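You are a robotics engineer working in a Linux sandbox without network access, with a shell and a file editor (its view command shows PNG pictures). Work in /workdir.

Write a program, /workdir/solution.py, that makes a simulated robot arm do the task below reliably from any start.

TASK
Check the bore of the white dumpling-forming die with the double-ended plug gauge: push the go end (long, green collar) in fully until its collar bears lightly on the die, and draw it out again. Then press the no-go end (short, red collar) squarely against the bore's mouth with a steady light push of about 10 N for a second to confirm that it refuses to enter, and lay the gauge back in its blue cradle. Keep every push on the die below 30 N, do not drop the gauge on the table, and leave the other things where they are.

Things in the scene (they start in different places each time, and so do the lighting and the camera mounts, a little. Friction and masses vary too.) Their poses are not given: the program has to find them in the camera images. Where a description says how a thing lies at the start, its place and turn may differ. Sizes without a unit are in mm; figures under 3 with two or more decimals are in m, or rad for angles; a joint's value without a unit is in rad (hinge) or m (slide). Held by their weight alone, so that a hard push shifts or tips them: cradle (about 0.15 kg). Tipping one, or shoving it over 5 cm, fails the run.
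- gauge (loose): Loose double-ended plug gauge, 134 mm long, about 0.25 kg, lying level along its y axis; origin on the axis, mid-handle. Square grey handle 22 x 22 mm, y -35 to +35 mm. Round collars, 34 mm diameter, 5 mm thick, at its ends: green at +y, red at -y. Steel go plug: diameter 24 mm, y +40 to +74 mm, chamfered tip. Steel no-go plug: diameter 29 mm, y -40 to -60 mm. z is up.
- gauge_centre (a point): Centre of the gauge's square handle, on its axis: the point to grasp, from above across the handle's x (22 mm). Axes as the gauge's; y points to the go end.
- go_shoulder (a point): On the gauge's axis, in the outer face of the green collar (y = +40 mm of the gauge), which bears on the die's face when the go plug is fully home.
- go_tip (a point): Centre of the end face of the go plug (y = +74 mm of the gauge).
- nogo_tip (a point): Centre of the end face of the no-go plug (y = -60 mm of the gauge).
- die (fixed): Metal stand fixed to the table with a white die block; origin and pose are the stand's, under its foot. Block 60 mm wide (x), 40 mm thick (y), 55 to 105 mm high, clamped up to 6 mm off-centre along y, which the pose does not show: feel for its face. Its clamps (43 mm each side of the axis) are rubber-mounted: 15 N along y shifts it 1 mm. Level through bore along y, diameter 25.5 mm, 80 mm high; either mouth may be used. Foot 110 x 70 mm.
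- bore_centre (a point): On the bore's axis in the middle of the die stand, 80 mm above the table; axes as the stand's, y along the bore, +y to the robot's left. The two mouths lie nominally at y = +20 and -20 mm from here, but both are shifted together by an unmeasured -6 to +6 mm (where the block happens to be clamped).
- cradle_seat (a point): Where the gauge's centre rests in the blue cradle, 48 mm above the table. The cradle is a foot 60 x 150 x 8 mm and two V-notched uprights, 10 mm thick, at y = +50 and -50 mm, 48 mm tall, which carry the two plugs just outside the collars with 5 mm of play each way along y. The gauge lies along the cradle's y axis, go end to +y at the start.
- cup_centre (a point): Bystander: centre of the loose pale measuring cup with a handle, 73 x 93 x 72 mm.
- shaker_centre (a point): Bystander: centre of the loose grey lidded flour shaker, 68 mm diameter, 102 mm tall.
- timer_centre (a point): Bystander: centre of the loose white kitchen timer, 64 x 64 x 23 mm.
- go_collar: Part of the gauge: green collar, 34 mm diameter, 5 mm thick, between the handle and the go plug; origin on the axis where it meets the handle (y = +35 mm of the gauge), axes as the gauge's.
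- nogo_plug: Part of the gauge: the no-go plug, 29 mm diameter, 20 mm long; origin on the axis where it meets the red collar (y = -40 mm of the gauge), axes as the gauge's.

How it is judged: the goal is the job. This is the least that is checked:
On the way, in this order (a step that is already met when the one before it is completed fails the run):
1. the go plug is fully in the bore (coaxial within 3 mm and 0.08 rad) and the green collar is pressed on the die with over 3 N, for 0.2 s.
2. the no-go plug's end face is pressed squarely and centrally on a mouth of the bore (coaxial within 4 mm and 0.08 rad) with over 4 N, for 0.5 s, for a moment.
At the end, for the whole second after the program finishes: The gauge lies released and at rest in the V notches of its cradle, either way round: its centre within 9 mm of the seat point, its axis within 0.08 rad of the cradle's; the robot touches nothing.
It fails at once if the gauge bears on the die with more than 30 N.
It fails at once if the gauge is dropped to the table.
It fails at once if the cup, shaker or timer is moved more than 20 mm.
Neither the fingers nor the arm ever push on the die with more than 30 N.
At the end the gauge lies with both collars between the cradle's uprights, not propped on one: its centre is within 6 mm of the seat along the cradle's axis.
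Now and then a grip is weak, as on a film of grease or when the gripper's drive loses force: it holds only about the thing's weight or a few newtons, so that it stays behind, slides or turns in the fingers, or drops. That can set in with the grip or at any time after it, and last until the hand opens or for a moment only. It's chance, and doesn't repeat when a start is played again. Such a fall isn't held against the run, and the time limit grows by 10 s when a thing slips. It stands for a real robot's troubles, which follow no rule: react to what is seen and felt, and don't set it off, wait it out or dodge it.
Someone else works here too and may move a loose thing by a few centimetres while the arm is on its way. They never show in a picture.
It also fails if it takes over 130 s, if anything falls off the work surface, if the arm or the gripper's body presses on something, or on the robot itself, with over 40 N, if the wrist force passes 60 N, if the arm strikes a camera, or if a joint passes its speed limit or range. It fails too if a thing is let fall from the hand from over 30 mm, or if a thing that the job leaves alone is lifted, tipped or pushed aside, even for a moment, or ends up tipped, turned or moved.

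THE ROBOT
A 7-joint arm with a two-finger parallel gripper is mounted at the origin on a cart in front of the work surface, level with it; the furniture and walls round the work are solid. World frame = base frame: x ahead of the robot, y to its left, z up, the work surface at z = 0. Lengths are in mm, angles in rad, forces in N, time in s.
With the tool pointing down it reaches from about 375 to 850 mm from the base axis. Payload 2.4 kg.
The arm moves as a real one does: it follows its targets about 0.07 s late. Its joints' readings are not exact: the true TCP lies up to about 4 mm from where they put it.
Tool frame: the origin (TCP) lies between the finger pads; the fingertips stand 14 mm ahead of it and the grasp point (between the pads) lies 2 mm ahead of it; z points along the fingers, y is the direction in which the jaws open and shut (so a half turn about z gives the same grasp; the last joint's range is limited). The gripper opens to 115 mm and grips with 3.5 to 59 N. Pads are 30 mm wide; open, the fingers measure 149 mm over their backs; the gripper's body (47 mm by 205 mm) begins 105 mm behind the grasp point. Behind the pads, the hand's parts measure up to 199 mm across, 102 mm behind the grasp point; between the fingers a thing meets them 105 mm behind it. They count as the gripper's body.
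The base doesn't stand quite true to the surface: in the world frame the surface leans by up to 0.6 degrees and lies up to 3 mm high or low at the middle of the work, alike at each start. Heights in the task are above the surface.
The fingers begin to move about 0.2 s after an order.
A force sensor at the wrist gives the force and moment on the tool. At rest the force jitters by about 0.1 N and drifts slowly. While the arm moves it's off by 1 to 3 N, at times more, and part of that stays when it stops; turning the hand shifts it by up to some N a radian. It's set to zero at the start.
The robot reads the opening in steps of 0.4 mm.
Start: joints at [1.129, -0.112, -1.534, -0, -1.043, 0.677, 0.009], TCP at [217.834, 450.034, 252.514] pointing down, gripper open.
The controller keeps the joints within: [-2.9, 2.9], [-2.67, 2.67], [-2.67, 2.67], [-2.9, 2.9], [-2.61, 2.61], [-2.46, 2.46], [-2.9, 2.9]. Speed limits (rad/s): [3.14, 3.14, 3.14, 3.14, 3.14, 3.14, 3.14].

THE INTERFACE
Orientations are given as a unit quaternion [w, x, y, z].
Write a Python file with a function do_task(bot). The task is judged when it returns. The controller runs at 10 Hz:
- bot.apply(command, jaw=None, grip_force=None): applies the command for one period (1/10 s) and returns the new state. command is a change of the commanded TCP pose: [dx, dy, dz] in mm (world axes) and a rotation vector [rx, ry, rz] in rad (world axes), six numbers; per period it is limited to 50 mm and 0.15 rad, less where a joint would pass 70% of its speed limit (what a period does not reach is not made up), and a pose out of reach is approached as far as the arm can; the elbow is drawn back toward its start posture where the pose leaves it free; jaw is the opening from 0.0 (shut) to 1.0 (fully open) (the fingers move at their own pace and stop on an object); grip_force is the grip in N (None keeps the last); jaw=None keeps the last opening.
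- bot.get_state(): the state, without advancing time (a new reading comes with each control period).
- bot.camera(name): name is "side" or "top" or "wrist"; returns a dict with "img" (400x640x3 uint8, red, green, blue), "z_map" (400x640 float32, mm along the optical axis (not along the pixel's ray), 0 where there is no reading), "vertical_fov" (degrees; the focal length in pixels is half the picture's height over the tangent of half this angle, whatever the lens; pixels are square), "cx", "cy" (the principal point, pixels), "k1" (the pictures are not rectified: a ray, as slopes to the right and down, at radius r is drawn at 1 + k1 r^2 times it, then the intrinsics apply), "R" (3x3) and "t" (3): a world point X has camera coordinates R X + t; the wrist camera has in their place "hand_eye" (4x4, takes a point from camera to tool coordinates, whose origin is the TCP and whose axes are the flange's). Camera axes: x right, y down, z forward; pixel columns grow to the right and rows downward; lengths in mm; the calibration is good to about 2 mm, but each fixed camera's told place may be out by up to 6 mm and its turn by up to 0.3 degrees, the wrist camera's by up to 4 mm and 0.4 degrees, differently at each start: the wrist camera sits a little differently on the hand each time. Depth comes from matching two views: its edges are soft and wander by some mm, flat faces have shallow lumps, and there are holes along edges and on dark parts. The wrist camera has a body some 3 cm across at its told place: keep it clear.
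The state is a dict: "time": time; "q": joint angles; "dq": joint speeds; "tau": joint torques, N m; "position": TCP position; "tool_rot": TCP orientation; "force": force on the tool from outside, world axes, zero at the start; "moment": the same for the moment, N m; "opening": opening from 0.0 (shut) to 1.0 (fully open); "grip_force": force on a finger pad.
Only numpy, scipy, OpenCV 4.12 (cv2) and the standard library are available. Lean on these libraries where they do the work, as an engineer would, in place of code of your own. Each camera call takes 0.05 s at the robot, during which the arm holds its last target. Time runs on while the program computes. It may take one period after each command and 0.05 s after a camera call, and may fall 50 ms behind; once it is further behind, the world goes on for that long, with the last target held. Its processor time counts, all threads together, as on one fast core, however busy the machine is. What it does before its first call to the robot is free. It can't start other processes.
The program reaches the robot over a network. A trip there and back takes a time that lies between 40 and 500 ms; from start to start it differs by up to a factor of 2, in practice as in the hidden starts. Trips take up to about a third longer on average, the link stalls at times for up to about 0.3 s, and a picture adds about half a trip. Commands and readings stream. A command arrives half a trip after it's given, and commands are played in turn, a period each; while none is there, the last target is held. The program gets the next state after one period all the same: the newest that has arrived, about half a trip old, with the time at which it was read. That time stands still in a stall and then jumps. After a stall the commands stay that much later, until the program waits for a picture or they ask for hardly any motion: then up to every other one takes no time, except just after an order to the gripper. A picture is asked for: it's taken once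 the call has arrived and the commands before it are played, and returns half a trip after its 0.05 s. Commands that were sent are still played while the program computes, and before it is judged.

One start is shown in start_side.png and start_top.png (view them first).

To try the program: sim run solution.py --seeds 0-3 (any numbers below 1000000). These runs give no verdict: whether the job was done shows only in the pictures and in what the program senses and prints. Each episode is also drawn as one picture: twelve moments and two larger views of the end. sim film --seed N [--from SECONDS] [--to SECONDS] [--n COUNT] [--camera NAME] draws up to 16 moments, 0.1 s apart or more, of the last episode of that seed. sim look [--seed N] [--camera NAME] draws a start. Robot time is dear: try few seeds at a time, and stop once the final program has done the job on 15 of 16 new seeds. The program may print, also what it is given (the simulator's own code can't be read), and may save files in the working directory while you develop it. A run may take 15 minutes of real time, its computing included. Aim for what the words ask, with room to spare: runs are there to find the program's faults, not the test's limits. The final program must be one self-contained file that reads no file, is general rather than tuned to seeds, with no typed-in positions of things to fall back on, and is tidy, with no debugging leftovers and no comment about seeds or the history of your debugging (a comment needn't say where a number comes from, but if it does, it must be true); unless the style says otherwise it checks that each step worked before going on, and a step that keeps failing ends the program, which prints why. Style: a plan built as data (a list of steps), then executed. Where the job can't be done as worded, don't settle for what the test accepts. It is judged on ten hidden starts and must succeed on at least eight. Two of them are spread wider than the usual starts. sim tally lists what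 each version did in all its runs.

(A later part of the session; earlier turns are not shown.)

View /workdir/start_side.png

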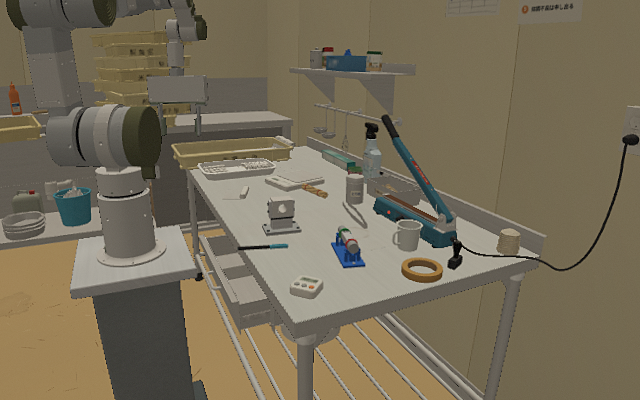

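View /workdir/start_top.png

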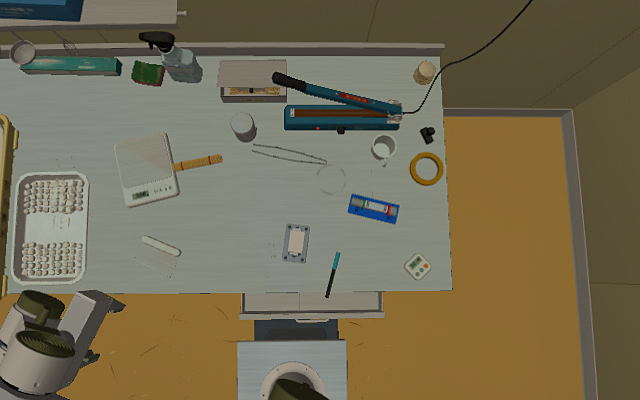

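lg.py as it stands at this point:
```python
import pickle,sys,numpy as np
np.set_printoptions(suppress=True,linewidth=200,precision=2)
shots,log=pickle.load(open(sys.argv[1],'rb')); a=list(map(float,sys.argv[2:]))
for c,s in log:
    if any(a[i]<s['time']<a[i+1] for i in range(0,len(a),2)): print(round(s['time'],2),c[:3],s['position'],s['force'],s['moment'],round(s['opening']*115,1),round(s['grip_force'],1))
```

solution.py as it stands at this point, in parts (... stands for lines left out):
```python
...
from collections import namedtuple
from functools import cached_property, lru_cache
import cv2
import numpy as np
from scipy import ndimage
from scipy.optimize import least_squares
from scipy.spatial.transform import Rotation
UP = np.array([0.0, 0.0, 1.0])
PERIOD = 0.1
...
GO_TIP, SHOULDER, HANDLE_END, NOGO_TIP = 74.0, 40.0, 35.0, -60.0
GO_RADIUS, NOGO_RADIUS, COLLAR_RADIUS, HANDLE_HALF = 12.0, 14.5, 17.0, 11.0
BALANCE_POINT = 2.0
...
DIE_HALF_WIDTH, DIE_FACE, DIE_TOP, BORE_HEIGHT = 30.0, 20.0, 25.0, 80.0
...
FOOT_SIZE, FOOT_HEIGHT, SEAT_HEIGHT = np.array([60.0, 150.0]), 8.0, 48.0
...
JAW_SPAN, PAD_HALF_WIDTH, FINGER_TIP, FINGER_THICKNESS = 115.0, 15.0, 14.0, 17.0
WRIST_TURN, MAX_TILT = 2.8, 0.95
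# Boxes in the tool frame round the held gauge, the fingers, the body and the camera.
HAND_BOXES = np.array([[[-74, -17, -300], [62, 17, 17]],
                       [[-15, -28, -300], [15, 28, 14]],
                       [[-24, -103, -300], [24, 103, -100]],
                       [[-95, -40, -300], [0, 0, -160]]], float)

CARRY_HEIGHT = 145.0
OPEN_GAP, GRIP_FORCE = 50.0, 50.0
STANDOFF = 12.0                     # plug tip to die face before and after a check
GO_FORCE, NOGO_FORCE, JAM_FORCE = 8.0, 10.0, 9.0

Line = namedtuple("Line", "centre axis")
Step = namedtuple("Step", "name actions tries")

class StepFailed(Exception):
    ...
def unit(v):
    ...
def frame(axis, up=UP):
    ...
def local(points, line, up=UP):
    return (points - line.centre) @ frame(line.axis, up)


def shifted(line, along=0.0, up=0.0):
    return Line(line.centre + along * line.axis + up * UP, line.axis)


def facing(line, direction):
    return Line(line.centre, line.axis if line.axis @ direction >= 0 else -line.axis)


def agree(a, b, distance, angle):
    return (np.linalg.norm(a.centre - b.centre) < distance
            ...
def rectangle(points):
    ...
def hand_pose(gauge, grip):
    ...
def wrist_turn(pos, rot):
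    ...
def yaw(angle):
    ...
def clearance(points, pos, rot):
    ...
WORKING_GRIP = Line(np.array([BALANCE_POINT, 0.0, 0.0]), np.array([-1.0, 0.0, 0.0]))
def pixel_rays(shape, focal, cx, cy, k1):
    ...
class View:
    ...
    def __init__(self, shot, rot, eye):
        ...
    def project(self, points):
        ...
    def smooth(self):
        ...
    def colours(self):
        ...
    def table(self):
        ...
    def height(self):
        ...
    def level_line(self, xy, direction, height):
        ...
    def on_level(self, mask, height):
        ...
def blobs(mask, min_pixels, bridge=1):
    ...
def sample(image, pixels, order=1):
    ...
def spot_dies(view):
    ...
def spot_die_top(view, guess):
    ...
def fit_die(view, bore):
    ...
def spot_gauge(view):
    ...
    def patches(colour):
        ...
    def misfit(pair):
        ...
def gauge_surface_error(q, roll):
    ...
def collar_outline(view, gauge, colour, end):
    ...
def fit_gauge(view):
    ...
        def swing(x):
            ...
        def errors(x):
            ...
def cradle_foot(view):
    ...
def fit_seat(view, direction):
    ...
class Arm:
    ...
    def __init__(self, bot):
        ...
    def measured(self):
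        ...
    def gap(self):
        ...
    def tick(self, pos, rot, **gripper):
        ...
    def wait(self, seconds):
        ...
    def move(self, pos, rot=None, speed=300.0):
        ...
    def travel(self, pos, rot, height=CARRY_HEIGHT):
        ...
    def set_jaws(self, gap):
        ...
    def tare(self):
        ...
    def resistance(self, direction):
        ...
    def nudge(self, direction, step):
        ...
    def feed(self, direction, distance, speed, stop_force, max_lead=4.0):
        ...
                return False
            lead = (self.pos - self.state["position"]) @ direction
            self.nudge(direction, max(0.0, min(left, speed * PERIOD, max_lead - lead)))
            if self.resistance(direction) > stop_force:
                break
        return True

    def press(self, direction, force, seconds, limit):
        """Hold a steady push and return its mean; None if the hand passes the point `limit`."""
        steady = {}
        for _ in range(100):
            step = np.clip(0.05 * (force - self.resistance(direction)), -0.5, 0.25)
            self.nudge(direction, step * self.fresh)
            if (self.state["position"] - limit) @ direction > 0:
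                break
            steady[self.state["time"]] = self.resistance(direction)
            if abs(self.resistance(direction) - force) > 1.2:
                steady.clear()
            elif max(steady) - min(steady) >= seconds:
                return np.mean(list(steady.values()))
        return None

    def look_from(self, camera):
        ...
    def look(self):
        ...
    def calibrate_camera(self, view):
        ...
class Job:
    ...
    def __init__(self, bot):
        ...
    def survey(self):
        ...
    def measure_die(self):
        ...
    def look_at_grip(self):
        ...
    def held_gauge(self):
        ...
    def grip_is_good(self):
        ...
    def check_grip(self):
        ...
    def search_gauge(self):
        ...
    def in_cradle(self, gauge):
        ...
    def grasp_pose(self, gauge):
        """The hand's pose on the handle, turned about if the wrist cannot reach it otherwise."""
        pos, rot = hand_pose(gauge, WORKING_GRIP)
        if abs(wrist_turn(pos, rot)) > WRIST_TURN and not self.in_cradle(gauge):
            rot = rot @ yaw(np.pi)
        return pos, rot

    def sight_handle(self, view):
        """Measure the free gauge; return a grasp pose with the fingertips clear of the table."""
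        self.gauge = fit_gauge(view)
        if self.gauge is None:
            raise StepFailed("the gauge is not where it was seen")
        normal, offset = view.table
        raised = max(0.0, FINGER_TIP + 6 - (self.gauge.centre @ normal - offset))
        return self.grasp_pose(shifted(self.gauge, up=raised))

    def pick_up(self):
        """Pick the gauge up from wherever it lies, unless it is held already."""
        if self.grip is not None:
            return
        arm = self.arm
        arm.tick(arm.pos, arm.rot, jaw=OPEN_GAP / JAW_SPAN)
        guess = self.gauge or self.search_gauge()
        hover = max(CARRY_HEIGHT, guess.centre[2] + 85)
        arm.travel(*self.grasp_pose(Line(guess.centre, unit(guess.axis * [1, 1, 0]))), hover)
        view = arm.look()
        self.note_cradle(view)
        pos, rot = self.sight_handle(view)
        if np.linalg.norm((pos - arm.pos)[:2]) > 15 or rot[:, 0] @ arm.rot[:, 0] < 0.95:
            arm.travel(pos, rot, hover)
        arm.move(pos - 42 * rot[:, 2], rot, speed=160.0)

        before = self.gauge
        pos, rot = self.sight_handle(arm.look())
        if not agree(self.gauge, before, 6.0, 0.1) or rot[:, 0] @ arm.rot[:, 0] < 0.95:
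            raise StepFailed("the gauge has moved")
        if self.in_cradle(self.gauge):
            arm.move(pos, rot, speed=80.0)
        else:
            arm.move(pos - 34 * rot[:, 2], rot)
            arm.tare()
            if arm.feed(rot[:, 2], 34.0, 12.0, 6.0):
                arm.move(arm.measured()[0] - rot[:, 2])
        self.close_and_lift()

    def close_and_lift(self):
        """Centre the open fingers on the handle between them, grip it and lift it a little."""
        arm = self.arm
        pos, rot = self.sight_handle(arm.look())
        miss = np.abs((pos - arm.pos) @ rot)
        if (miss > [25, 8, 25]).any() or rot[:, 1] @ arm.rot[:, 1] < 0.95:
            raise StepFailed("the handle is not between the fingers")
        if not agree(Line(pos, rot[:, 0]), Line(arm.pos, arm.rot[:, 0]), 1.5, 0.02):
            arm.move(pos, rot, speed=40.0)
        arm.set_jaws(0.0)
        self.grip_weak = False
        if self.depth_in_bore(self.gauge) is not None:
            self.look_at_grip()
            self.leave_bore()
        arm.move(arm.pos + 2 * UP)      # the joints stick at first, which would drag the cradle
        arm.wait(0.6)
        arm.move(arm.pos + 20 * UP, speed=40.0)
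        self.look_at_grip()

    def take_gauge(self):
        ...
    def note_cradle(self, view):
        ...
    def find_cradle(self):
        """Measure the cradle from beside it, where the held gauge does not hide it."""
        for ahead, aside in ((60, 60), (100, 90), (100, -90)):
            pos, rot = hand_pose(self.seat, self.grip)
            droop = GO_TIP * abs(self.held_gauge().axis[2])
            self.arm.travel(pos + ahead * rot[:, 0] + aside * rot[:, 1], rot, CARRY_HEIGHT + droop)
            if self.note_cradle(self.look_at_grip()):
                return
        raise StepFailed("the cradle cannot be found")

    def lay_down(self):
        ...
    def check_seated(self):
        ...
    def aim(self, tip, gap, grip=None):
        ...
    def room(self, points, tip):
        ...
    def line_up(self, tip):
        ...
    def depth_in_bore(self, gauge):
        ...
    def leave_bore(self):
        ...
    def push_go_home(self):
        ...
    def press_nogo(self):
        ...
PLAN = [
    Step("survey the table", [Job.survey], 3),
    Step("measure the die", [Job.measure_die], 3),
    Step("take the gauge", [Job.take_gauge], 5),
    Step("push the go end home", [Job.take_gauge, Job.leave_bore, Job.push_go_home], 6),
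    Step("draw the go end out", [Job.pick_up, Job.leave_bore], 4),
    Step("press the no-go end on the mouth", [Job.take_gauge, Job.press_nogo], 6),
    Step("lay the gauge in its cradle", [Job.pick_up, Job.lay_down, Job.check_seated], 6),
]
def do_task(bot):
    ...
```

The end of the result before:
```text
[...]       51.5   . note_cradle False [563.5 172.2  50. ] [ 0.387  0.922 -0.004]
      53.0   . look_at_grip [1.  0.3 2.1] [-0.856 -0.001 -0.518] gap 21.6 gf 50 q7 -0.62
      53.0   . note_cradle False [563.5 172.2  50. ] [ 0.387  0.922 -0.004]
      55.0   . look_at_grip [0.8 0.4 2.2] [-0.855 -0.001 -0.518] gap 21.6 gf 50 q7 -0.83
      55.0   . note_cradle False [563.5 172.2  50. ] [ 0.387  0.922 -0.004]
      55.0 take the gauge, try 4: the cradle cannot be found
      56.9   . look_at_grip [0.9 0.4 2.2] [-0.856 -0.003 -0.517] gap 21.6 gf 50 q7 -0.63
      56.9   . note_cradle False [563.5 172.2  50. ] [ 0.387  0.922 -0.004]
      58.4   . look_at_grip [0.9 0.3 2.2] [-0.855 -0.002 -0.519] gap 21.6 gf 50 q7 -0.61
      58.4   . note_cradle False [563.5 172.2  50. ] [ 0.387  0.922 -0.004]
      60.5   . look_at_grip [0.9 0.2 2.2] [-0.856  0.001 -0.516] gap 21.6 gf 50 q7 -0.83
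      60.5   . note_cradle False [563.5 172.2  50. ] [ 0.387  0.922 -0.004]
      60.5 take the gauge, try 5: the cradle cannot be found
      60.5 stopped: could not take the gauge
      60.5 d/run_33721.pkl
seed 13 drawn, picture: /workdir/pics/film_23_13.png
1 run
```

```bash
cd /workdir; cat > p4.py <<'E'
exec(open('p.py').read())
between('        for ahead, aside in','            if self.note_cradle(self.look_at_grip','''        pos, rot = hand_pose(self.seat, levelled(self.grip))
        height = CARRY_HEIGHT + GO_TIP * abs(self.grip.axis[2])
        for ahead, aside in ((60, 60), (100, 100), (100, -100)):
            self.arm.travel(pos + ahead * rot[:, 0] + aside * rot[:, 1], rot, height)
''')
r("Line(guess.centre, unit(guess.axis * [1, 1, 0]))","levelled(guess)")
r('def facing(','''def levelled(line):
    return Line(line.centre, unit(line.axis * [1, 1, 0]))


def facing(''')
open('solution.py','w').write(s)
E
python3 p4.py
t2(){ (cat solution.py wrap.py; echo "ODD=$1"; cat inj2.py) > devi.py; sim run devi.py --seeds $2 | grep -v -e calibrate -e 'room [0-9][0-9]' -e printed: ; }
t2 "[('t+',0,0,.55,0),('t-',0,0,-.55,0),('t2',0,12,.25,0)]" 13
cat > inj3.py <<'E'
_fd=fit_die; _n=[0]
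def fit_die(v,b):
    b=_fd(v,b); _n[0]+=1
    if _n[0]==3: print('==== bore off'); return Line(b.centre+[4,0,3],b.axis)
    if _n[0]==5: print('==== bore a bit off'); return Line(b.centre+[1.2,0,-1.2],b.axis)
    return b
def _lose(job):
    print('==== lose'); a=job.arm; a.travel(a.pos+[-70,60,0],a.rot); a.move(a.pos,yaw(1.0)@a.rot); a.set_jaws(45.); a.set_jaws(0.); a.travel(np.array([420,-np.sign(a.pos[1])*420,0]),yaw(-1.0)@a.rot)
    job.seat=Line(job.seat.centre+[-30,25,0],yaw(.2)@job.seat.axis)
PLAN.insert(6,Step('lose',[_lose],1))
del PLAN[5]
E
cat solution.py wrap.py inj3.py > devi.py; sim run devi.py --seeds 14 | grep -v -e calibrate -e 'room [0-9][0-9]'
```

```text
seed 13: ran (116.87 s, 0.07 s of it while the program computed)
  peaks (forces smoothed over 0.04 s; joint_speed as a share of its limit): {'wrist_N': 9.19, 'joint_speed': 0.28}
      10.8   . note_cradle True [563.5 172.1  50. ] [ 0.387  0.922 -0.004]
      18.3   . look_at_grip [2.3 0.2 0.2] [-1.     0.002  0.003] gap 21.6 gf 50 q7 -0.86
      18.3 ==== ODD t+
      19.2   . look_at_grip [2.3 0.2 0.2] [-1.     0.001  0.002] gap 21.6 gf 50 q7 -0.86
      22.2   . feed False axial max 0.9 side max [0.4 0.3 0. ]
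      31.8   . look_at_grip [0.8 0.2 2.2] [-0.855 -0.    -0.518] gap 21.6 gf 50 q7 -0.86
      34.1   . look_at_grip [0.7 0.3 2. ] [-0.855  0.    -0.518] gap 21.6 gf 50 q7 -0.88
      34.1   . note_cradle True [562.4 170.4  48.2] [ 0.387  0.922 -0.009]
      37.9   . look_at_grip [0.8 0.3 2.3] [-0.855 -0.001 -0.519] gap 21.6 gf 50 q7 -0.64
      39.1 take the gauge, try 1: the cradle has moved
      42.6   . look_at_grip [0.7 0.3 2.1] [-0.855 -0.    -0.519] gap 21.6 gf 50 q7 -0.88
      42.6   . note_cradle True [564.1 171.7  50.8] [ 0.389  0.921 -0.005]
      46.4   . look_at_grip [0.8 0.2 2.2] [-0.856  0.001 -0.518] gap 21.6 gf 50 q7 -0.64
      49.5   . feed False axial max 0.5 side max [0.3 0.3 0. ]
      57.4   . look_at_grip [ 3.1  0.1 -1.4] [-1.     0.003  0.005] gap 21.6 gf 50 q7 -0.86
      57.4 ==== ODD t-
      58.3   . look_at_grip [ 3.1  0.1 -1.3] [-1.     0.002  0.002] gap 21.6 gf 50 q7 -0.86
      61.2   . feed False axial max 0.1 side max [0.3 0.3 0. ]
      70.8   . look_at_grip [ 3.6  0.1 -3.1] [-0.85   0.002  0.527] gap 21.6 gf 50 q7 -0.86
      73.2   . look_at_grip [ 3.7  0.2 -3. ] [-0.851  0.001  0.525] gap 21.6 gf 50 q7 -0.87
      73.2   . note_cradle True [558.9 171.   48.3] [ 0.388  0.922 -0.008]
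      77.0   . look_at_grip [ 3.7  0.1 -3. ] [-0.85   0.003  0.527] gap 21.6 gf 50 q7 -1.50
      80.0   . feed True axial max 2.8 side max [0.4 1.1 0. ]
      88.2   . look_at_grip [0.4 0.2 1.2] [-1.  0. -0.] gap 21.6 gf 50 q7 -0.86
      88.2 ==== ODD t2
      89.2   . look_at_grip [0.4 0.2 1.1] [-1.     0.003  0.002] gap 21.6 gf 50 q7 -0.86
      92.2   . feed True axial max 2.9 side max [0.6 0.2 0. ]
     100.2   . look_at_grip [-3.8  0.2 12.9] [-0.969  0.001 -0.246] gap 21.6 gf 50 q7 -0.86
     102.2   . look_at_grip [-3.8  0.2 12.9] [-0.969  0.001 -0.249] gap 21.6 gf 50 q7 -0.88
     102.2   . note_cradle True [558.6 171.5  48.3] [ 0.392  0.92  -0.009]
     105.1   . look_at_grip [-3.9  0.2 12.9] [-0.969  0.001 -0.246] gap 21.6 gf 50 q7 -0.71
     108.2   . feed False axial max 0.6 side max [0.3 0.3 0. ]
     115.2   . look_at_grip [3.1 0.2 0.5] [-1.     0.002  0.004] gap 21.6 gf 50 q7 -0.85
     115.2 done: the bore passes and the gauge is back in its cradle
     115.2 d/run_33721.pkl
seed 13 drawn, picture: /workdir/pics/film_24_13.png
1 run
seed 14: ran (108.91 s, 0.07 s of it while the program computed)
  peaks (forces smoothed over 0.04 s; joint_speed as a share of its limit): {'wrist_N': 39.97, 'joint_speed': 0.4}
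  printed:
      11.1   . note_cradle True [609.2 180.5  47.3] [-0.182  0.983 -0.006]
      18.6   . look_at_grip [2.  0.4 0.2] [-1.     0.002 -0.   ] gap 21.6 gf 50 q7 -1.44
      23.8   . look_at_grip [2.1 0.3 0.2] [-1.     0.004 -0.   ] gap 21.6 gf 50 q7 -2.32
      25.7   . look_at_grip [2.  0.4 0.2] [-1.     0.005  0.001] gap 21.6 gf 50 q7 -2.32
      25.7 ==== bore off
      28.9   . feed False axial max 5.0 side max [0.7 0.1 0.7]
      30.3   . feed True axial max 9.0 side max [1.9 0.3 1.3]
      30.3 push the go end home, try 1: the go plug stopped 32.9 mm short of home
      31.8   . feed False axial max 0.7 side max [1.8 0.3 1.1]
      32.7   . look_at_grip [2.  0.3 0.1] [-1.     0.004  0.002] gap 21.6 gf 50 q7 -2.31
      34.8   . look_at_grip [2.  0.3 0.1] [-1.     0.004  0.003] gap 21.6 gf 50 q7 -2.32
      36.7   . look_at_grip [2.  0.4 0.2] [-1.     0.005  0.002] gap 21.6 gf 50 q7 -2.32
      36.7 ==== bore a bit off
      39.8   . feed False axial max 0.8 side max [0.4 0.1 0.4]
      43.4   . feed False axial max 2.1 side max [5.1 0.9 2.3]
      46.2   . press 7.386439550460119 axial max 7.6 side max [5.3 1.  2.3] past-limit -3.28 lead 3.80
      46.2 go end: fully in, collar pressed with 7.4 N
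      50.1   . feed False axial max 0.6 side max [5.7 1.  1.3]
      51.1   . look_at_grip [2.  0.4 0.2] [-1.     0.003  0.001] gap 21.6 gf 50 q7 -2.32
      51.1 ==== lose
      70.1 lay the gauge in its cradle, try 1: the gauge is not in the fingers
      76.6   . note_cradle False [579.2 205.5  47.3] [-0.374  0.927 -0.006]
      84.0   . feed True axial max 7.8 side max [1.8 0.8 0. ]
      88.9   . look_at_grip [-2.1  0.   7.6] [ 0.999  0.045 -0.003] gap 23.0 gf 47 q7 -0.23
      94.5   . look_at_grip [-2.2  0.   7.7] [ 0.999  0.047 -0.002] gap 23.0 gf 47 q7 1.59
      94.5   . note_cradle True [609.8 179.3  47.2] [-0.173  0.985 -0.006]
      97.1   . look_at_grip [-2.3 -0.1  7.7] [ 0.999  0.044 -0.003] gap 23.0 gf 47 q7 1.65
     100.2   . feed False axial max 0.5 side max [0.3 0.4 0. ]
     107.3   . note_cradle True [608.  179.8  47.1] [-0.176  0.984 -0.007]
     107.3   . check_seated (array([ 0.127, -0.081,  0.296]), array([0.   , 0.   , 0.003]))
     107.3 done: the bore passes and the gauge is back in its cradle
     107.3 d/run_34856.pkl
seed 14 drawn, picture: /workdir/pics/film_25_14.png
1 run
```

```bash
cd /workdir; python3 lg.py d/run_34856.pkl 83.3 88 | cut -c1-120; python3 - <<'E'
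import pickle,cv2,numpy as np
shots,log=pickle.load(open('d/run_34856.pkl','rb'))
print(max((np.linalg.norm(s['force']),s['time']) for c,s in log))
T=[c['img'][...,::-1] for n,c,s in shots if 75<s['time']<90]; print(len(T))
cv2.imwrite('pics/z.png',np.vstack([np.hstack(T[:2]),np.hstack(T[2:4])]))
E
```

View /workdir/pics/z.png

```text
83.38 [ 0.   -0.   -0.07] [ 519.72 -353.94   33.27] [-0.15  0.11 -0.5 ] [-0.03  0.   -0.  ] 49.9 0.0
83.47 [ 0.01 -0.   -1.17] [ 519.29 -353.64   31.64] [-0.53  0.6  -0.26] [-0.02  0.01 -0.  ] 49.9 0.0
83.58 [ 0.01 -0.   -1.2 ] [ 519.32 -353.65   30.52] [ 0.19  0.15 -0.28] [-0.03 -0.01 -0.  ] 49.9 0.0
83.67 [ 0.01 -0.   -1.2 ] [ 519.27 -353.63   30.33] [-0.34  0.12  0.02] [-0.02  0.01 -0.  ] 49.9 0.0
83.78 [ 0.   -0.   -0.54] [ 519.49 -353.77   30.42] [-0.14  0.38 -0.03] [-0.01  0.03 -0.01] 49.9 0.0
83.88 [0. 0. 0.] [ 519.9  -354.07   29.97] [-0.38  1.02  1.33] [0.18 0.09 0.06] 49.9 0.4
83.97 [ 0.   -0.   -0.37] [ 520.01 -354.24   29.89] [-1.89  1.05  7.68] [0.37 0.25 0.06] 49.9 3.6
84.08 [ 0.09 -0.11  1.28] [ 520.04 -354.26   29.84] [-2.86  0.86 15.94] [0.69 0.38 0.1 ] 49.9 8.3
84.17 [ 0.16 -0.2   2.37] [ 520.04 -354.26   29.84] [-3.32  1.38 14.82] [0.76 0.44 0.13] 49.9 7.5
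84.28 [ 0.09 -0.11  1.28] [ 520.04 -354.26   29.84] [-3.22  1.1  15.96] [0.76 0.44 0.12] 49.9 8.2
84.38 [0. 0. 0.] [ 520.04 -354.26   29.84] [-3.37  1.22 15.67] [0.75 0.45 0.13] 49.9 7.9
84.47 [0. 0. 0.] [ 520.04 -354.26   29.84] [-3.46  1.25 15.77] [0.75 0.44 0.12] 49.9 8.0
84.58 [0. 0. 0.] [ 520.05 -354.26   29.84] [-3.18  1.42 15.92] [0.75 0.44 0.11] 49.9 8.0
85.22 [0. 0. 0.] [ 520.05 -354.26   29.84] [-3.18  1.25 15.52] [0.75 0.45 0.12] 49.9 7.9
85.32 [-0.1   0.06 -0.81] [ 520.05 -354.26   29.84] [-3.79  1.26 15.75] [0.75 0.43 0.12] 49.9 7.9
85.42 [-0.22  0.13 -1.79] [ 520.05 -354.26   29.84] [-3.65  1.38 15.51] [0.74 0.44 0.12] 49.9 7.9
85.52 [-0.22  0.13 -1.79] [ 520.05 -354.26   29.84] [-3.32  1.17 15.71] [0.75 0.43 0.12] 49.9 7.9
85.62 [-0.1   0.06 -0.81] [ 520.05 -354.26   29.84] [-3.36  1.27 15.99] [0.75 0.44 0.12] 49.9 7.9
85.72 [0. 0. 0.] [ 520.05 -354.26   29.84] [-3.58  1.08 15.73] [0.75 0.44 0.12] 49.9 7.9
85.82 [0. 0. 0.] [ 520.06 -354.28   29.79] [-4.41  1.87 22.29] [1.06 0.52 0.16] 49.9 11.2
85.92 [0. 0. 0.] [ 520.09 -354.3    29.74] [-5.68  2.16 29.2 ] [1.41 0.68 0.22] 49.9 14.6
86.02 [0. 0. 0.] [ 520.1  -354.31   29.73] [-5.75  2.41 30.53] [1.51 0.75 0.23] 49.9 15.4
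86.12 [0.   0.   0.52] [ 520.1  -354.3    29.73] [-5.94  2.44 30.07] [1.49 0.75 0.23] 49.9 15.2
86.22 [0.   0.   0.96] [ 520.95 -352.11   29.6 ] [-2.2   9.8  30.46] [ 3.06 -0.04  0.27] 45.0 15.6
86.32 [0.   0.   0.52] [ 522.85 -347.11   29.36] [ 2.5  19.89 29.  ] [ 5.74 -1.49  0.31] 33.6 14.3
86.42 [0. 0. 0.] [ 523.76 -346.02   29.38] [ 3.16 17.62 29.23] [ 5.19 -1.18  0.61] 23.0 47.2
86.52 [0. 0. 0.] [ 523.71 -345.93   29.39] [ 1.2  16.8  29.75] [ 4.43 -0.8   0.18] 23.0 50.0
86.62 [0. 0. 0.] [ 523.69 -345.96   29.38] [ 2.06 18.07 28.21] [ 4.85 -1.12  0.21] 23.0 48.3
86.72 [0. 0. 0.] [ 523.67 -345.98   29.37] [ 3.78 19.43 28.44] [ 5.27 -1.45  0.27] 23.0 47.0
86.82 [0. 0. 0.] [ 523.67 -345.98   29.38] [ 3.75 19.82 28.36] [ 5.33 -1.48  0.27] 23.0 46.9
86.92 [0. 0. 0.] [ 523.68 -345.97   29.38] [ 3.33 19.16 27.82] [ 5.13 -1.36  0.24] 23.0 47.3
87.02 [0.   0.   0.56] [ 523.68 -345.96   29.39] [ 2.96 18.74 27.64] [ 4.98 -1.26  0.23] 23.0 47.6
87.12 [0.   0.   1.52] [ 523.68 -345.96   29.38] [ 3.16 18.92 27.83] [ 5.   -1.27  0.24] 23.0 47.6
87.22 [0.   0.   2.24] [ 523.68 -345.97   29.38] [ 3.3  19.1  28.04] [ 5.08 -1.32  0.24] 23.0 47.4
87.32 [0.   0.   2.72] [ 523.67 -345.97   29.38] [ 3.56 19.19 28.35] [ 5.12 -1.34  0.25] 23.0 47.3
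87.42 [0.   0.   2.96] [ 523.68 -345.97   29.39] [ 3.56 18.76 26.46] [ 5.02 -1.39  0.24] 23.0 46.9
87.52 [0.   0.   2.96] [ 523.67 -345.96   29.42] [ 5.06 18.14 22.26] [ 4.74 -1.63  0.21] 23.0 45.7
87.62 [0.   0.   2.72] [ 523.58 -346.17   29.48] [ 6.19 15.95 14.97] [ 4.16 -1.87  0.15] 23.0 46.1
87.72 [0.   0.   2.24] [ 522.18 -348.77   29.69] [3.2  5.02 3.21] [ 1.34 -0.91  0.03] 23.0 47.0
87.82 [0.   0.   1.52] [ 518.02 -351.59   30.3 ] [-0.82 -0.4  -2.89] [-0.14  0.04  0.  ] 23.0 47.0
87.92 [0.   0.   0.56] [ 517.13 -350.4    34.34] [-1.03  1.47 -2.79] [0.09 0.02 0.  ] 23.0 47.0
(np.float64(35.2508586131602), 86.3167)
4
```

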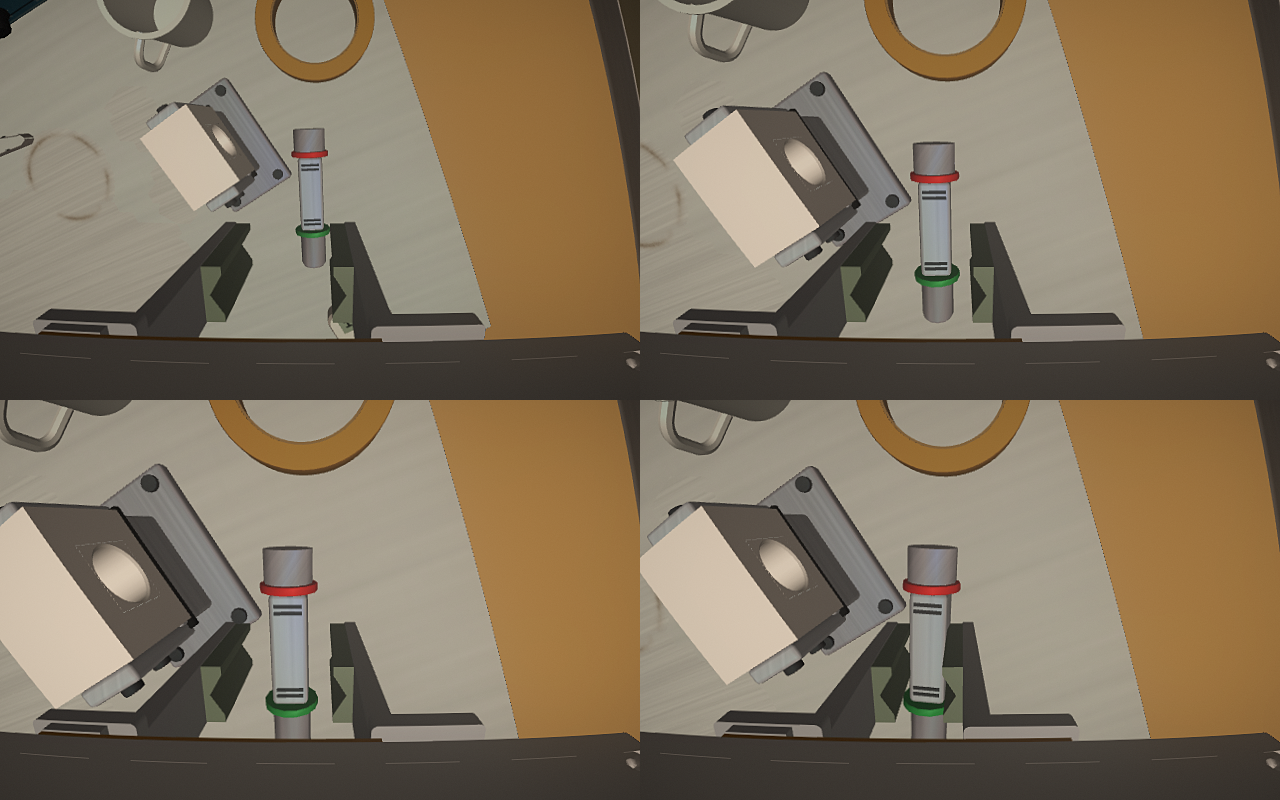

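```bash
cd /workdir; cat > p5.py <<'E'
exec(open('p.py').read())
between('    def sight_handle','    def pick_up','''    def sight_handle(self, view):
        """Measure the free gauge and return the hand's pose on its handle."""
        self.gauge = fit_gauge(view)
        if self.gauge is None:
            raise StepFailed("the gauge is not where it was seen")
        return self.grasp_pose(self.gauge)

    def grasp_shortfall(self, view, pos, rot):
        """How far short of a grasp pose to stop, to clear what lies under the fingertips."""
        points = view.cloud[view.smooth & (view.cloud[..., 2] < self.arm.pos[2] - 2 * FINGER_TIP)]
        x, y, z = ((points - pos) @ rot).T
        under = z[(np.abs(x) < PAD_HALF_WIDTH + 3) & (np.abs(y) > COLLAR_RADIUS + 3)
                  & (np.abs(y) < OPEN_GAP / 2 + FINGER_THICKNESS + 2)]
        shortfall = FINGER_TIP + 4 - np.percentile(under, 2) if len(under) else 0.0
        if shortfall > FINGER_TIP + HANDLE_HALF - 6:
            raise StepFailed("there is no room for the fingers beside the handle")
        return max(shortfall, 0.0)

''')
r('''        pos, rot = self.sight_handle(view)
''','''        pos, rot = self.sight_handle(view)
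        shortfall = self.grasp_shortfall(view, pos, rot)
''')
r('''            if arm.feed(rot[:, 2], 34.0, 12.0, 6.0):
                arm.move(arm.measured()[0] - rot[:, 2])
''','''            arm.feed(rot[:, 2], 34.0 - shortfall, 12.0, 4.0)
            arm.wait(0.5)
            arm.ease_off(rot[:, 2], 2.0)
''')
r('''        if not agree(Line(pos, rot[:, 0]), Line(arm.pos, arm.rot[:, 0]), 1.5, 0.02):
''','''        centred = agree(Line(pos, rot[:, 0]), Line(arm.pos, arm.rot[:, 0]), 1.5, 0.02)
        if self.in_cradle(self.gauge) and not centred:
''')
r('"""Centre the open fingers on the handle between them, grip it and lift it a little."""','"""Grip the handle that lies between the open fingers and lift it a little."""')
r('''    def press(self''','''    def ease_off(self, direction, force):
        """Draw back until the resistance along `direction` is below `force`."""
        for _ in range(30):
            if self.resistance(direction) < force:
                return
            self.nudge(direction, -0.4 * self.fresh)

    def press(self''')
r("OPEN_GAP, GRIP_FORCE = 50.0","OPEN_GAP, GRIP_FORCE = 46.0")
open('solution.py','w').write(s)
E
python3 p5.py; sed -i '1,6d' inj3.py; cat solution.py wrap.py inj3.py > devi.py; sim run devi.py --seeds 14-15 | grep -v -e calibrate -e 'room [0-9][0-9]'; cat solution.py wrap.py > dev.py;  sim run dev.py --seeds 20-27 > o.txt; grep -v -e '  \. ' -e printed -e drawn o.txt; grep -e seated -e 'feed True' -e 'cradle False' o.txt
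```

```text
seed 14: ran (132.18 s, 0.07 s of it while the program computed)
  peaks (forces smoothed over 0.04 s; joint_speed as a share of its limit): {'wrist_N': 9.68, 'joint_speed': 0.4}
  printed:
      11.1   . note_cradle True [609.2 180.5  47.3] [-0.182  0.983 -0.006]
      18.6   . look_at_grip [2.  0.4 0.1] [-1.     0.003  0.001] gap 21.6 gf 50 q7 -1.44
      23.8   . look_at_grip [2.1 0.4 0.2] [-1.     0.004 -0.   ] gap 21.6 gf 50 q7 -2.32
      25.7   . look_at_grip [2.  0.4 0.1] [-1.     0.006  0.001] gap 21.6 gf 50 q7 -2.32
      28.9   . feed False axial max 0.4 side max [0.4 0.1 0.3]
      32.1   . feed False axial max 0.8 side max [1.5 0.3 0.9]
      33.9   . press None axial max 4.4 side max [2.2 0.4 1.9] past-limit 0.08 lead 0.40
      33.9 push the go end home, try 1: the collar could not be held against the die
      38.1   . feed False axial max 0.9 side max [1.6 0.3 1.6]
      39.0   . look_at_grip [6.9 0.4 0.7] [-1.     0.005  0.002] gap 21.6 gf 50 q7 -2.32
      43.7   . look_at_grip [7.  0.4 0.7] [-1.     0.002  0.002] gap 21.6 gf 50 q7 -1.53
      43.7   . note_cradle True [607.3 179.8  47.5] [-0.172  0.985 -0.007]
      46.3   . look_at_grip [6.9 0.4 0.7] [-1.     0.003  0.002] gap 21.6 gf 50 q7 -1.43
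      49.4   . feed False axial max 0.4 side max [0.6 0.3 0. ]
      55.8   . look_at_grip [2.2 0.4 0.6] [-1.     0.002  0.002] gap 21.6 gf 50 q7 -1.44
      60.9   . look_at_grip [2.2 0.4 0.7] [-1.     0.004  0.001] gap 21.6 gf 50 q7 -2.32
      62.8   . look_at_grip [2.1 0.4 0.7] [-1.     0.004  0.001] gap 21.6 gf 50 q7 -2.32
      66.0   . feed False axial max 0.4 side max [0.3 0.1 0.5]
      69.3   . feed False axial max 0.8 side max [0.7 0.1 0.8]
      71.3   . press 7.306384362611171 axial max 7.7 side max [1.6 0.3 2.3] past-limit -3.33 lead 2.57
      71.3 go end: fully in, collar pressed with 7.3 N
      75.3   . feed False axial max 1.0 side max [2.6 0.5 4.3]
      76.2   . look_at_grip [2.1 0.4 0.6] [-1.     0.005  0.002] gap 21.6 gf 50 q7 -2.32
      76.2 ==== lose
      95.3 lay the gauge in its cradle, try 1: the gauge is not in the fingers
     101.8   . note_cradle False [577.3 204.8  47.5] [-0.364  0.931 -0.007]
     107.1   . feed False axial max 0.8 side max [0.5 0.4 0. ]
     112.4   . look_at_grip [-1.7  0.2 16.6] [ 1.    -0.004 -0.002] gap 21.6 gf 50 q7 -0.23
     117.9   . look_at_grip [-1.7  0.2 16.6] [ 1.    -0.004 -0.001] gap 21.6 gf 50 q7 1.65
     117.9   . note_cradle True [609.6 179.2  47.1] [-0.169  0.986 -0.006]
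     120.4   . look_at_grip [-1.8  0.2 16.6] [ 1.    -0.003 -0.004] gap 21.6 gf 50 q7 1.71
     123.5   . feed False axial max 1.2 side max [0.3 0.3 0. ]
     130.6   . note_cradle True [607.6 179.5  47.2] [-0.163  0.987 -0.007]
     130.6   . check_seated (array([ 0.064, -0.074,  0.303]), array([-0.003, -0.001,  0.002]))
     130.6 done: the bore passes and the gauge is back in its cradle
     130.6 d/run_34856.pkl
seed 15: ran (71.07 s, 0.06 s of it while the program computed)
  peaks (forces smoothed over 0.04 s; joint_speed as a share of its limit): {'wrist_N': 8.19, 'joint_speed': 0.34}
  printed:
       7.4   . note_cradle True [ 461.6 -284.9   55.4] [ 0.118  0.993 -0.016]
      14.3   . look_at_grip [1.8 0.5 5.6] [-1.     0.002  0.002] gap 21.6 gf 50 q7 -1.97
      17.4   . look_at_grip [1.7 0.5 5.6] [-1.     0.     0.001] gap 21.6 gf 50 q7 -1.45
      19.1   . look_at_grip [1.6 0.5 5.5] [-1.    -0.001  0.003] gap 21.6 gf 50 q7 -1.44
      22.3   . feed False axial max 0.5 side max [0.4 0.1 0.3]
      25.4   . feed False axial max 0.4 side max [0.5 0.1 0.5]
      27.3   . press 7.6344516131866875 axial max 8.1 side max [0.7 0.1 1.8] past-limit -2.99 lead 2.10
      27.3 go end: fully in, collar pressed with 7.6 N
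      30.5   . feed False axial max 0.8 side max [1.1 0.2 1.8]
      31.3   . look_at_grip [1.6 0.5 5.4] [-1.    -0.     0.003] gap 21.6 gf 50 q7 -1.45
      31.3 ==== lose
      40.2 lay the gauge in its cradle, try 1: the gauge is not in the fingers
      45.6   . note_cradle False [ 431.6 -259.9   55.4] [-0.082  0.997 -0.016]
      51.8   . feed False axial max 0.5 side max [0.6 0.4 0. ]
      56.7   . look_at_grip [1.9 0.4 3.1] [-1.    -0.002  0.003] gap 21.6 gf 50 q7 -2.33
      60.6   . look_at_grip [2.  0.4 3.1] [-1.     0.001  0.002] gap 21.6 gf 50 q7 -2.34
      60.6   . note_cradle True [ 459.6 -284.6   55.2] [ 0.126  0.992 -0.016]
      63.0   . look_at_grip [1.9 0.3 3.1] [-1.    -0.     0.003] gap 21.6 gf 50 q7 -1.97
      66.1   . feed False axial max 0.4 side max [0.4 0.8 0. ]
      69.5   . note_cradle True [ 459.5 -284.2   55.2] [ 0.131  0.991 -0.016]
      69.5   . check_seated (array([-0.087, -1.23 ,  0.193]), array([ 0.002, -0.   , -0.001]))
      69.5 done: the bore passes and the gauge is back in its cradle
      69.5 d/run_42565.pkl
seed 14 drawn, picture: /workdir/pics/film_27_14.png
seed 15 drawn, picture: /workdir/pics/film_27_15.png
2 run
seed 20: ran (60.04 s, 0.06 s of it while the program computed)
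  peaks (forces smoothed over 0.04 s; joint_speed as a share of its limit): {'wrist_N': 9.83, 'joint_speed': 0.28}
      30.8 go end: fully in, collar pressed with 7.4 N
      46.6 no-go end: refused to enter at 9.3 N
      58.5 done: the bore passes and the gauge is back in its cradle
      58.5 d/run_65325.pkl
seed 21: ran (56.34 s, 0.06 s of it while the program computed)
  peaks (forces smoothed over 0.04 s; joint_speed as a share of its limit): {'wrist_N': 10.04, 'joint_speed': 0.25}
      28.6 go end: fully in, collar pressed with 7.7 N
      43.8 no-go end: refused to enter at 9.4 N
      54.8 done: the bore passes and the gauge is back in its cradle
      54.8 d/run_75848.pkl
seed 22: ran (60.55 s, 0.06 s of it while the program computed)
  peaks (forces smoothed over 0.04 s; joint_speed as a share of its limit): {'wrist_N': 10.23, 'joint_speed': 0.28}
      28.9 go end: fully in, collar pressed with 7.7 N
      45.1 no-go end: refused to enter at 9.5 N
      59.0 done: the bore passes and the gauge is back in its cradle
      59.0 d/run_62248.pkl
seed 23: ran (57.88 s, 0.06 s of it while the program computed)
  peaks (forces smoothed over 0.04 s; joint_speed as a share of its limit): {'wrist_N': 10.37, 'joint_speed': 0.26}
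      29.4 go end: fully in, collar pressed with 7.6 N
      44.9 no-go end: refused to enter at 9.8 N
      56.3 done: the bore passes and the gauge is back in its cradle
      56.3 d/run_91343.pkl
seed 24: ran (62.15 s, 0.05 s of it while the program computed)
  peaks (forces smoothed over 0.04 s; joint_speed as a share of its limit): {'wrist_N': 9.92, 'joint_speed': 0.27}
      32.0 go end: fully in, collar pressed with 7.3 N
      47.8 no-go end: refused to enter at 9.5 N
      60.6 done: the bore passes and the gauge is back in its cradle
      60.6 d/run_39026.pkl
seed 25: ran (60.81 s, 0.07 s of it while the program computed)
  peaks (forces smoothed over 0.04 s; joint_speed as a share of its limit): {'wrist_N': 10.16, 'joint_speed': 0.28}
      29.0 go end: fully in, collar pressed with 7.5 N
      45.9 no-go end: refused to enter at 9.7 N
      59.1 done: the bore passes and the gauge is back in its cradle
      59.1 d/run_82000.pkl
seed 26: ran (62.13 s, 0.07 s of it while the program computed)
  peaks (forces smoothed over 0.04 s; joint_speed as a share of its limit): {'wrist_N': 11.67, 'joint_speed': 0.29}
      31.5 go end: fully in, collar pressed with 7.7 N
      48.2 no-go end: refused to enter at 9.7 N
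      60.5 done: the bore passes and the gauge is back in its cradle
      60.5 d/run_51270.pkl
seed 27: ran (61.28 s, 0.06 s of it while the program computed)
  peaks (forces smoothed over 0.04 s; joint_speed as a share of its limit): {'wrist_N': 10.46, 'joint_speed': 0.27}
      31.2 go end: fully in, collar pressed with 7.9 N
      47.5 no-go end: refused to enter at 9.9 N
      59.6 done: the bore passes and the gauge is back in its cradle
      59.6 d/run_84710.pkl
8 run
      58.5   . check_seated (array([ 0.18 , -0.532, -0.01 ]), array([0.   , 0.   , 0.003]))
      54.8   . check_seated (array([-0.079,  0.313,  0.266]), array([ 0.003, -0.001, -0.001]))
      59.0   . check_seated (array([ 0.099, -0.518,  0.057]), array([-0.003, -0.001, -0.002]))
      56.3   . check_seated (array([-0.115, -1.229,  0.121]), array([-0.001,  0.   ,  0.003]))
      56.9   . feed True axial max 3.1 side max [0.4 0.2 0. ]
      60.6   . check_seated (array([ 0.445, -0.883,  0.287]), array([ 0.001, -0.   ,  0.003]))
      59.1   . check_seated (array([ 0.213, -0.369,  0.284]), array([-0.002, -0.   , -0.002]))
      56.5   . feed True axial max 3.6 side max [0.5 0.4 0. ]
      60.5   . check_seated (array([ 0.047, -1.193,  0.11 ]), array([-0.   ,  0.   ,  0.001]))
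      59.6   . check_seated (array([-0.301,  0.477, -0.145]), array([-0.   ,  0.   ,  0.003]))
```

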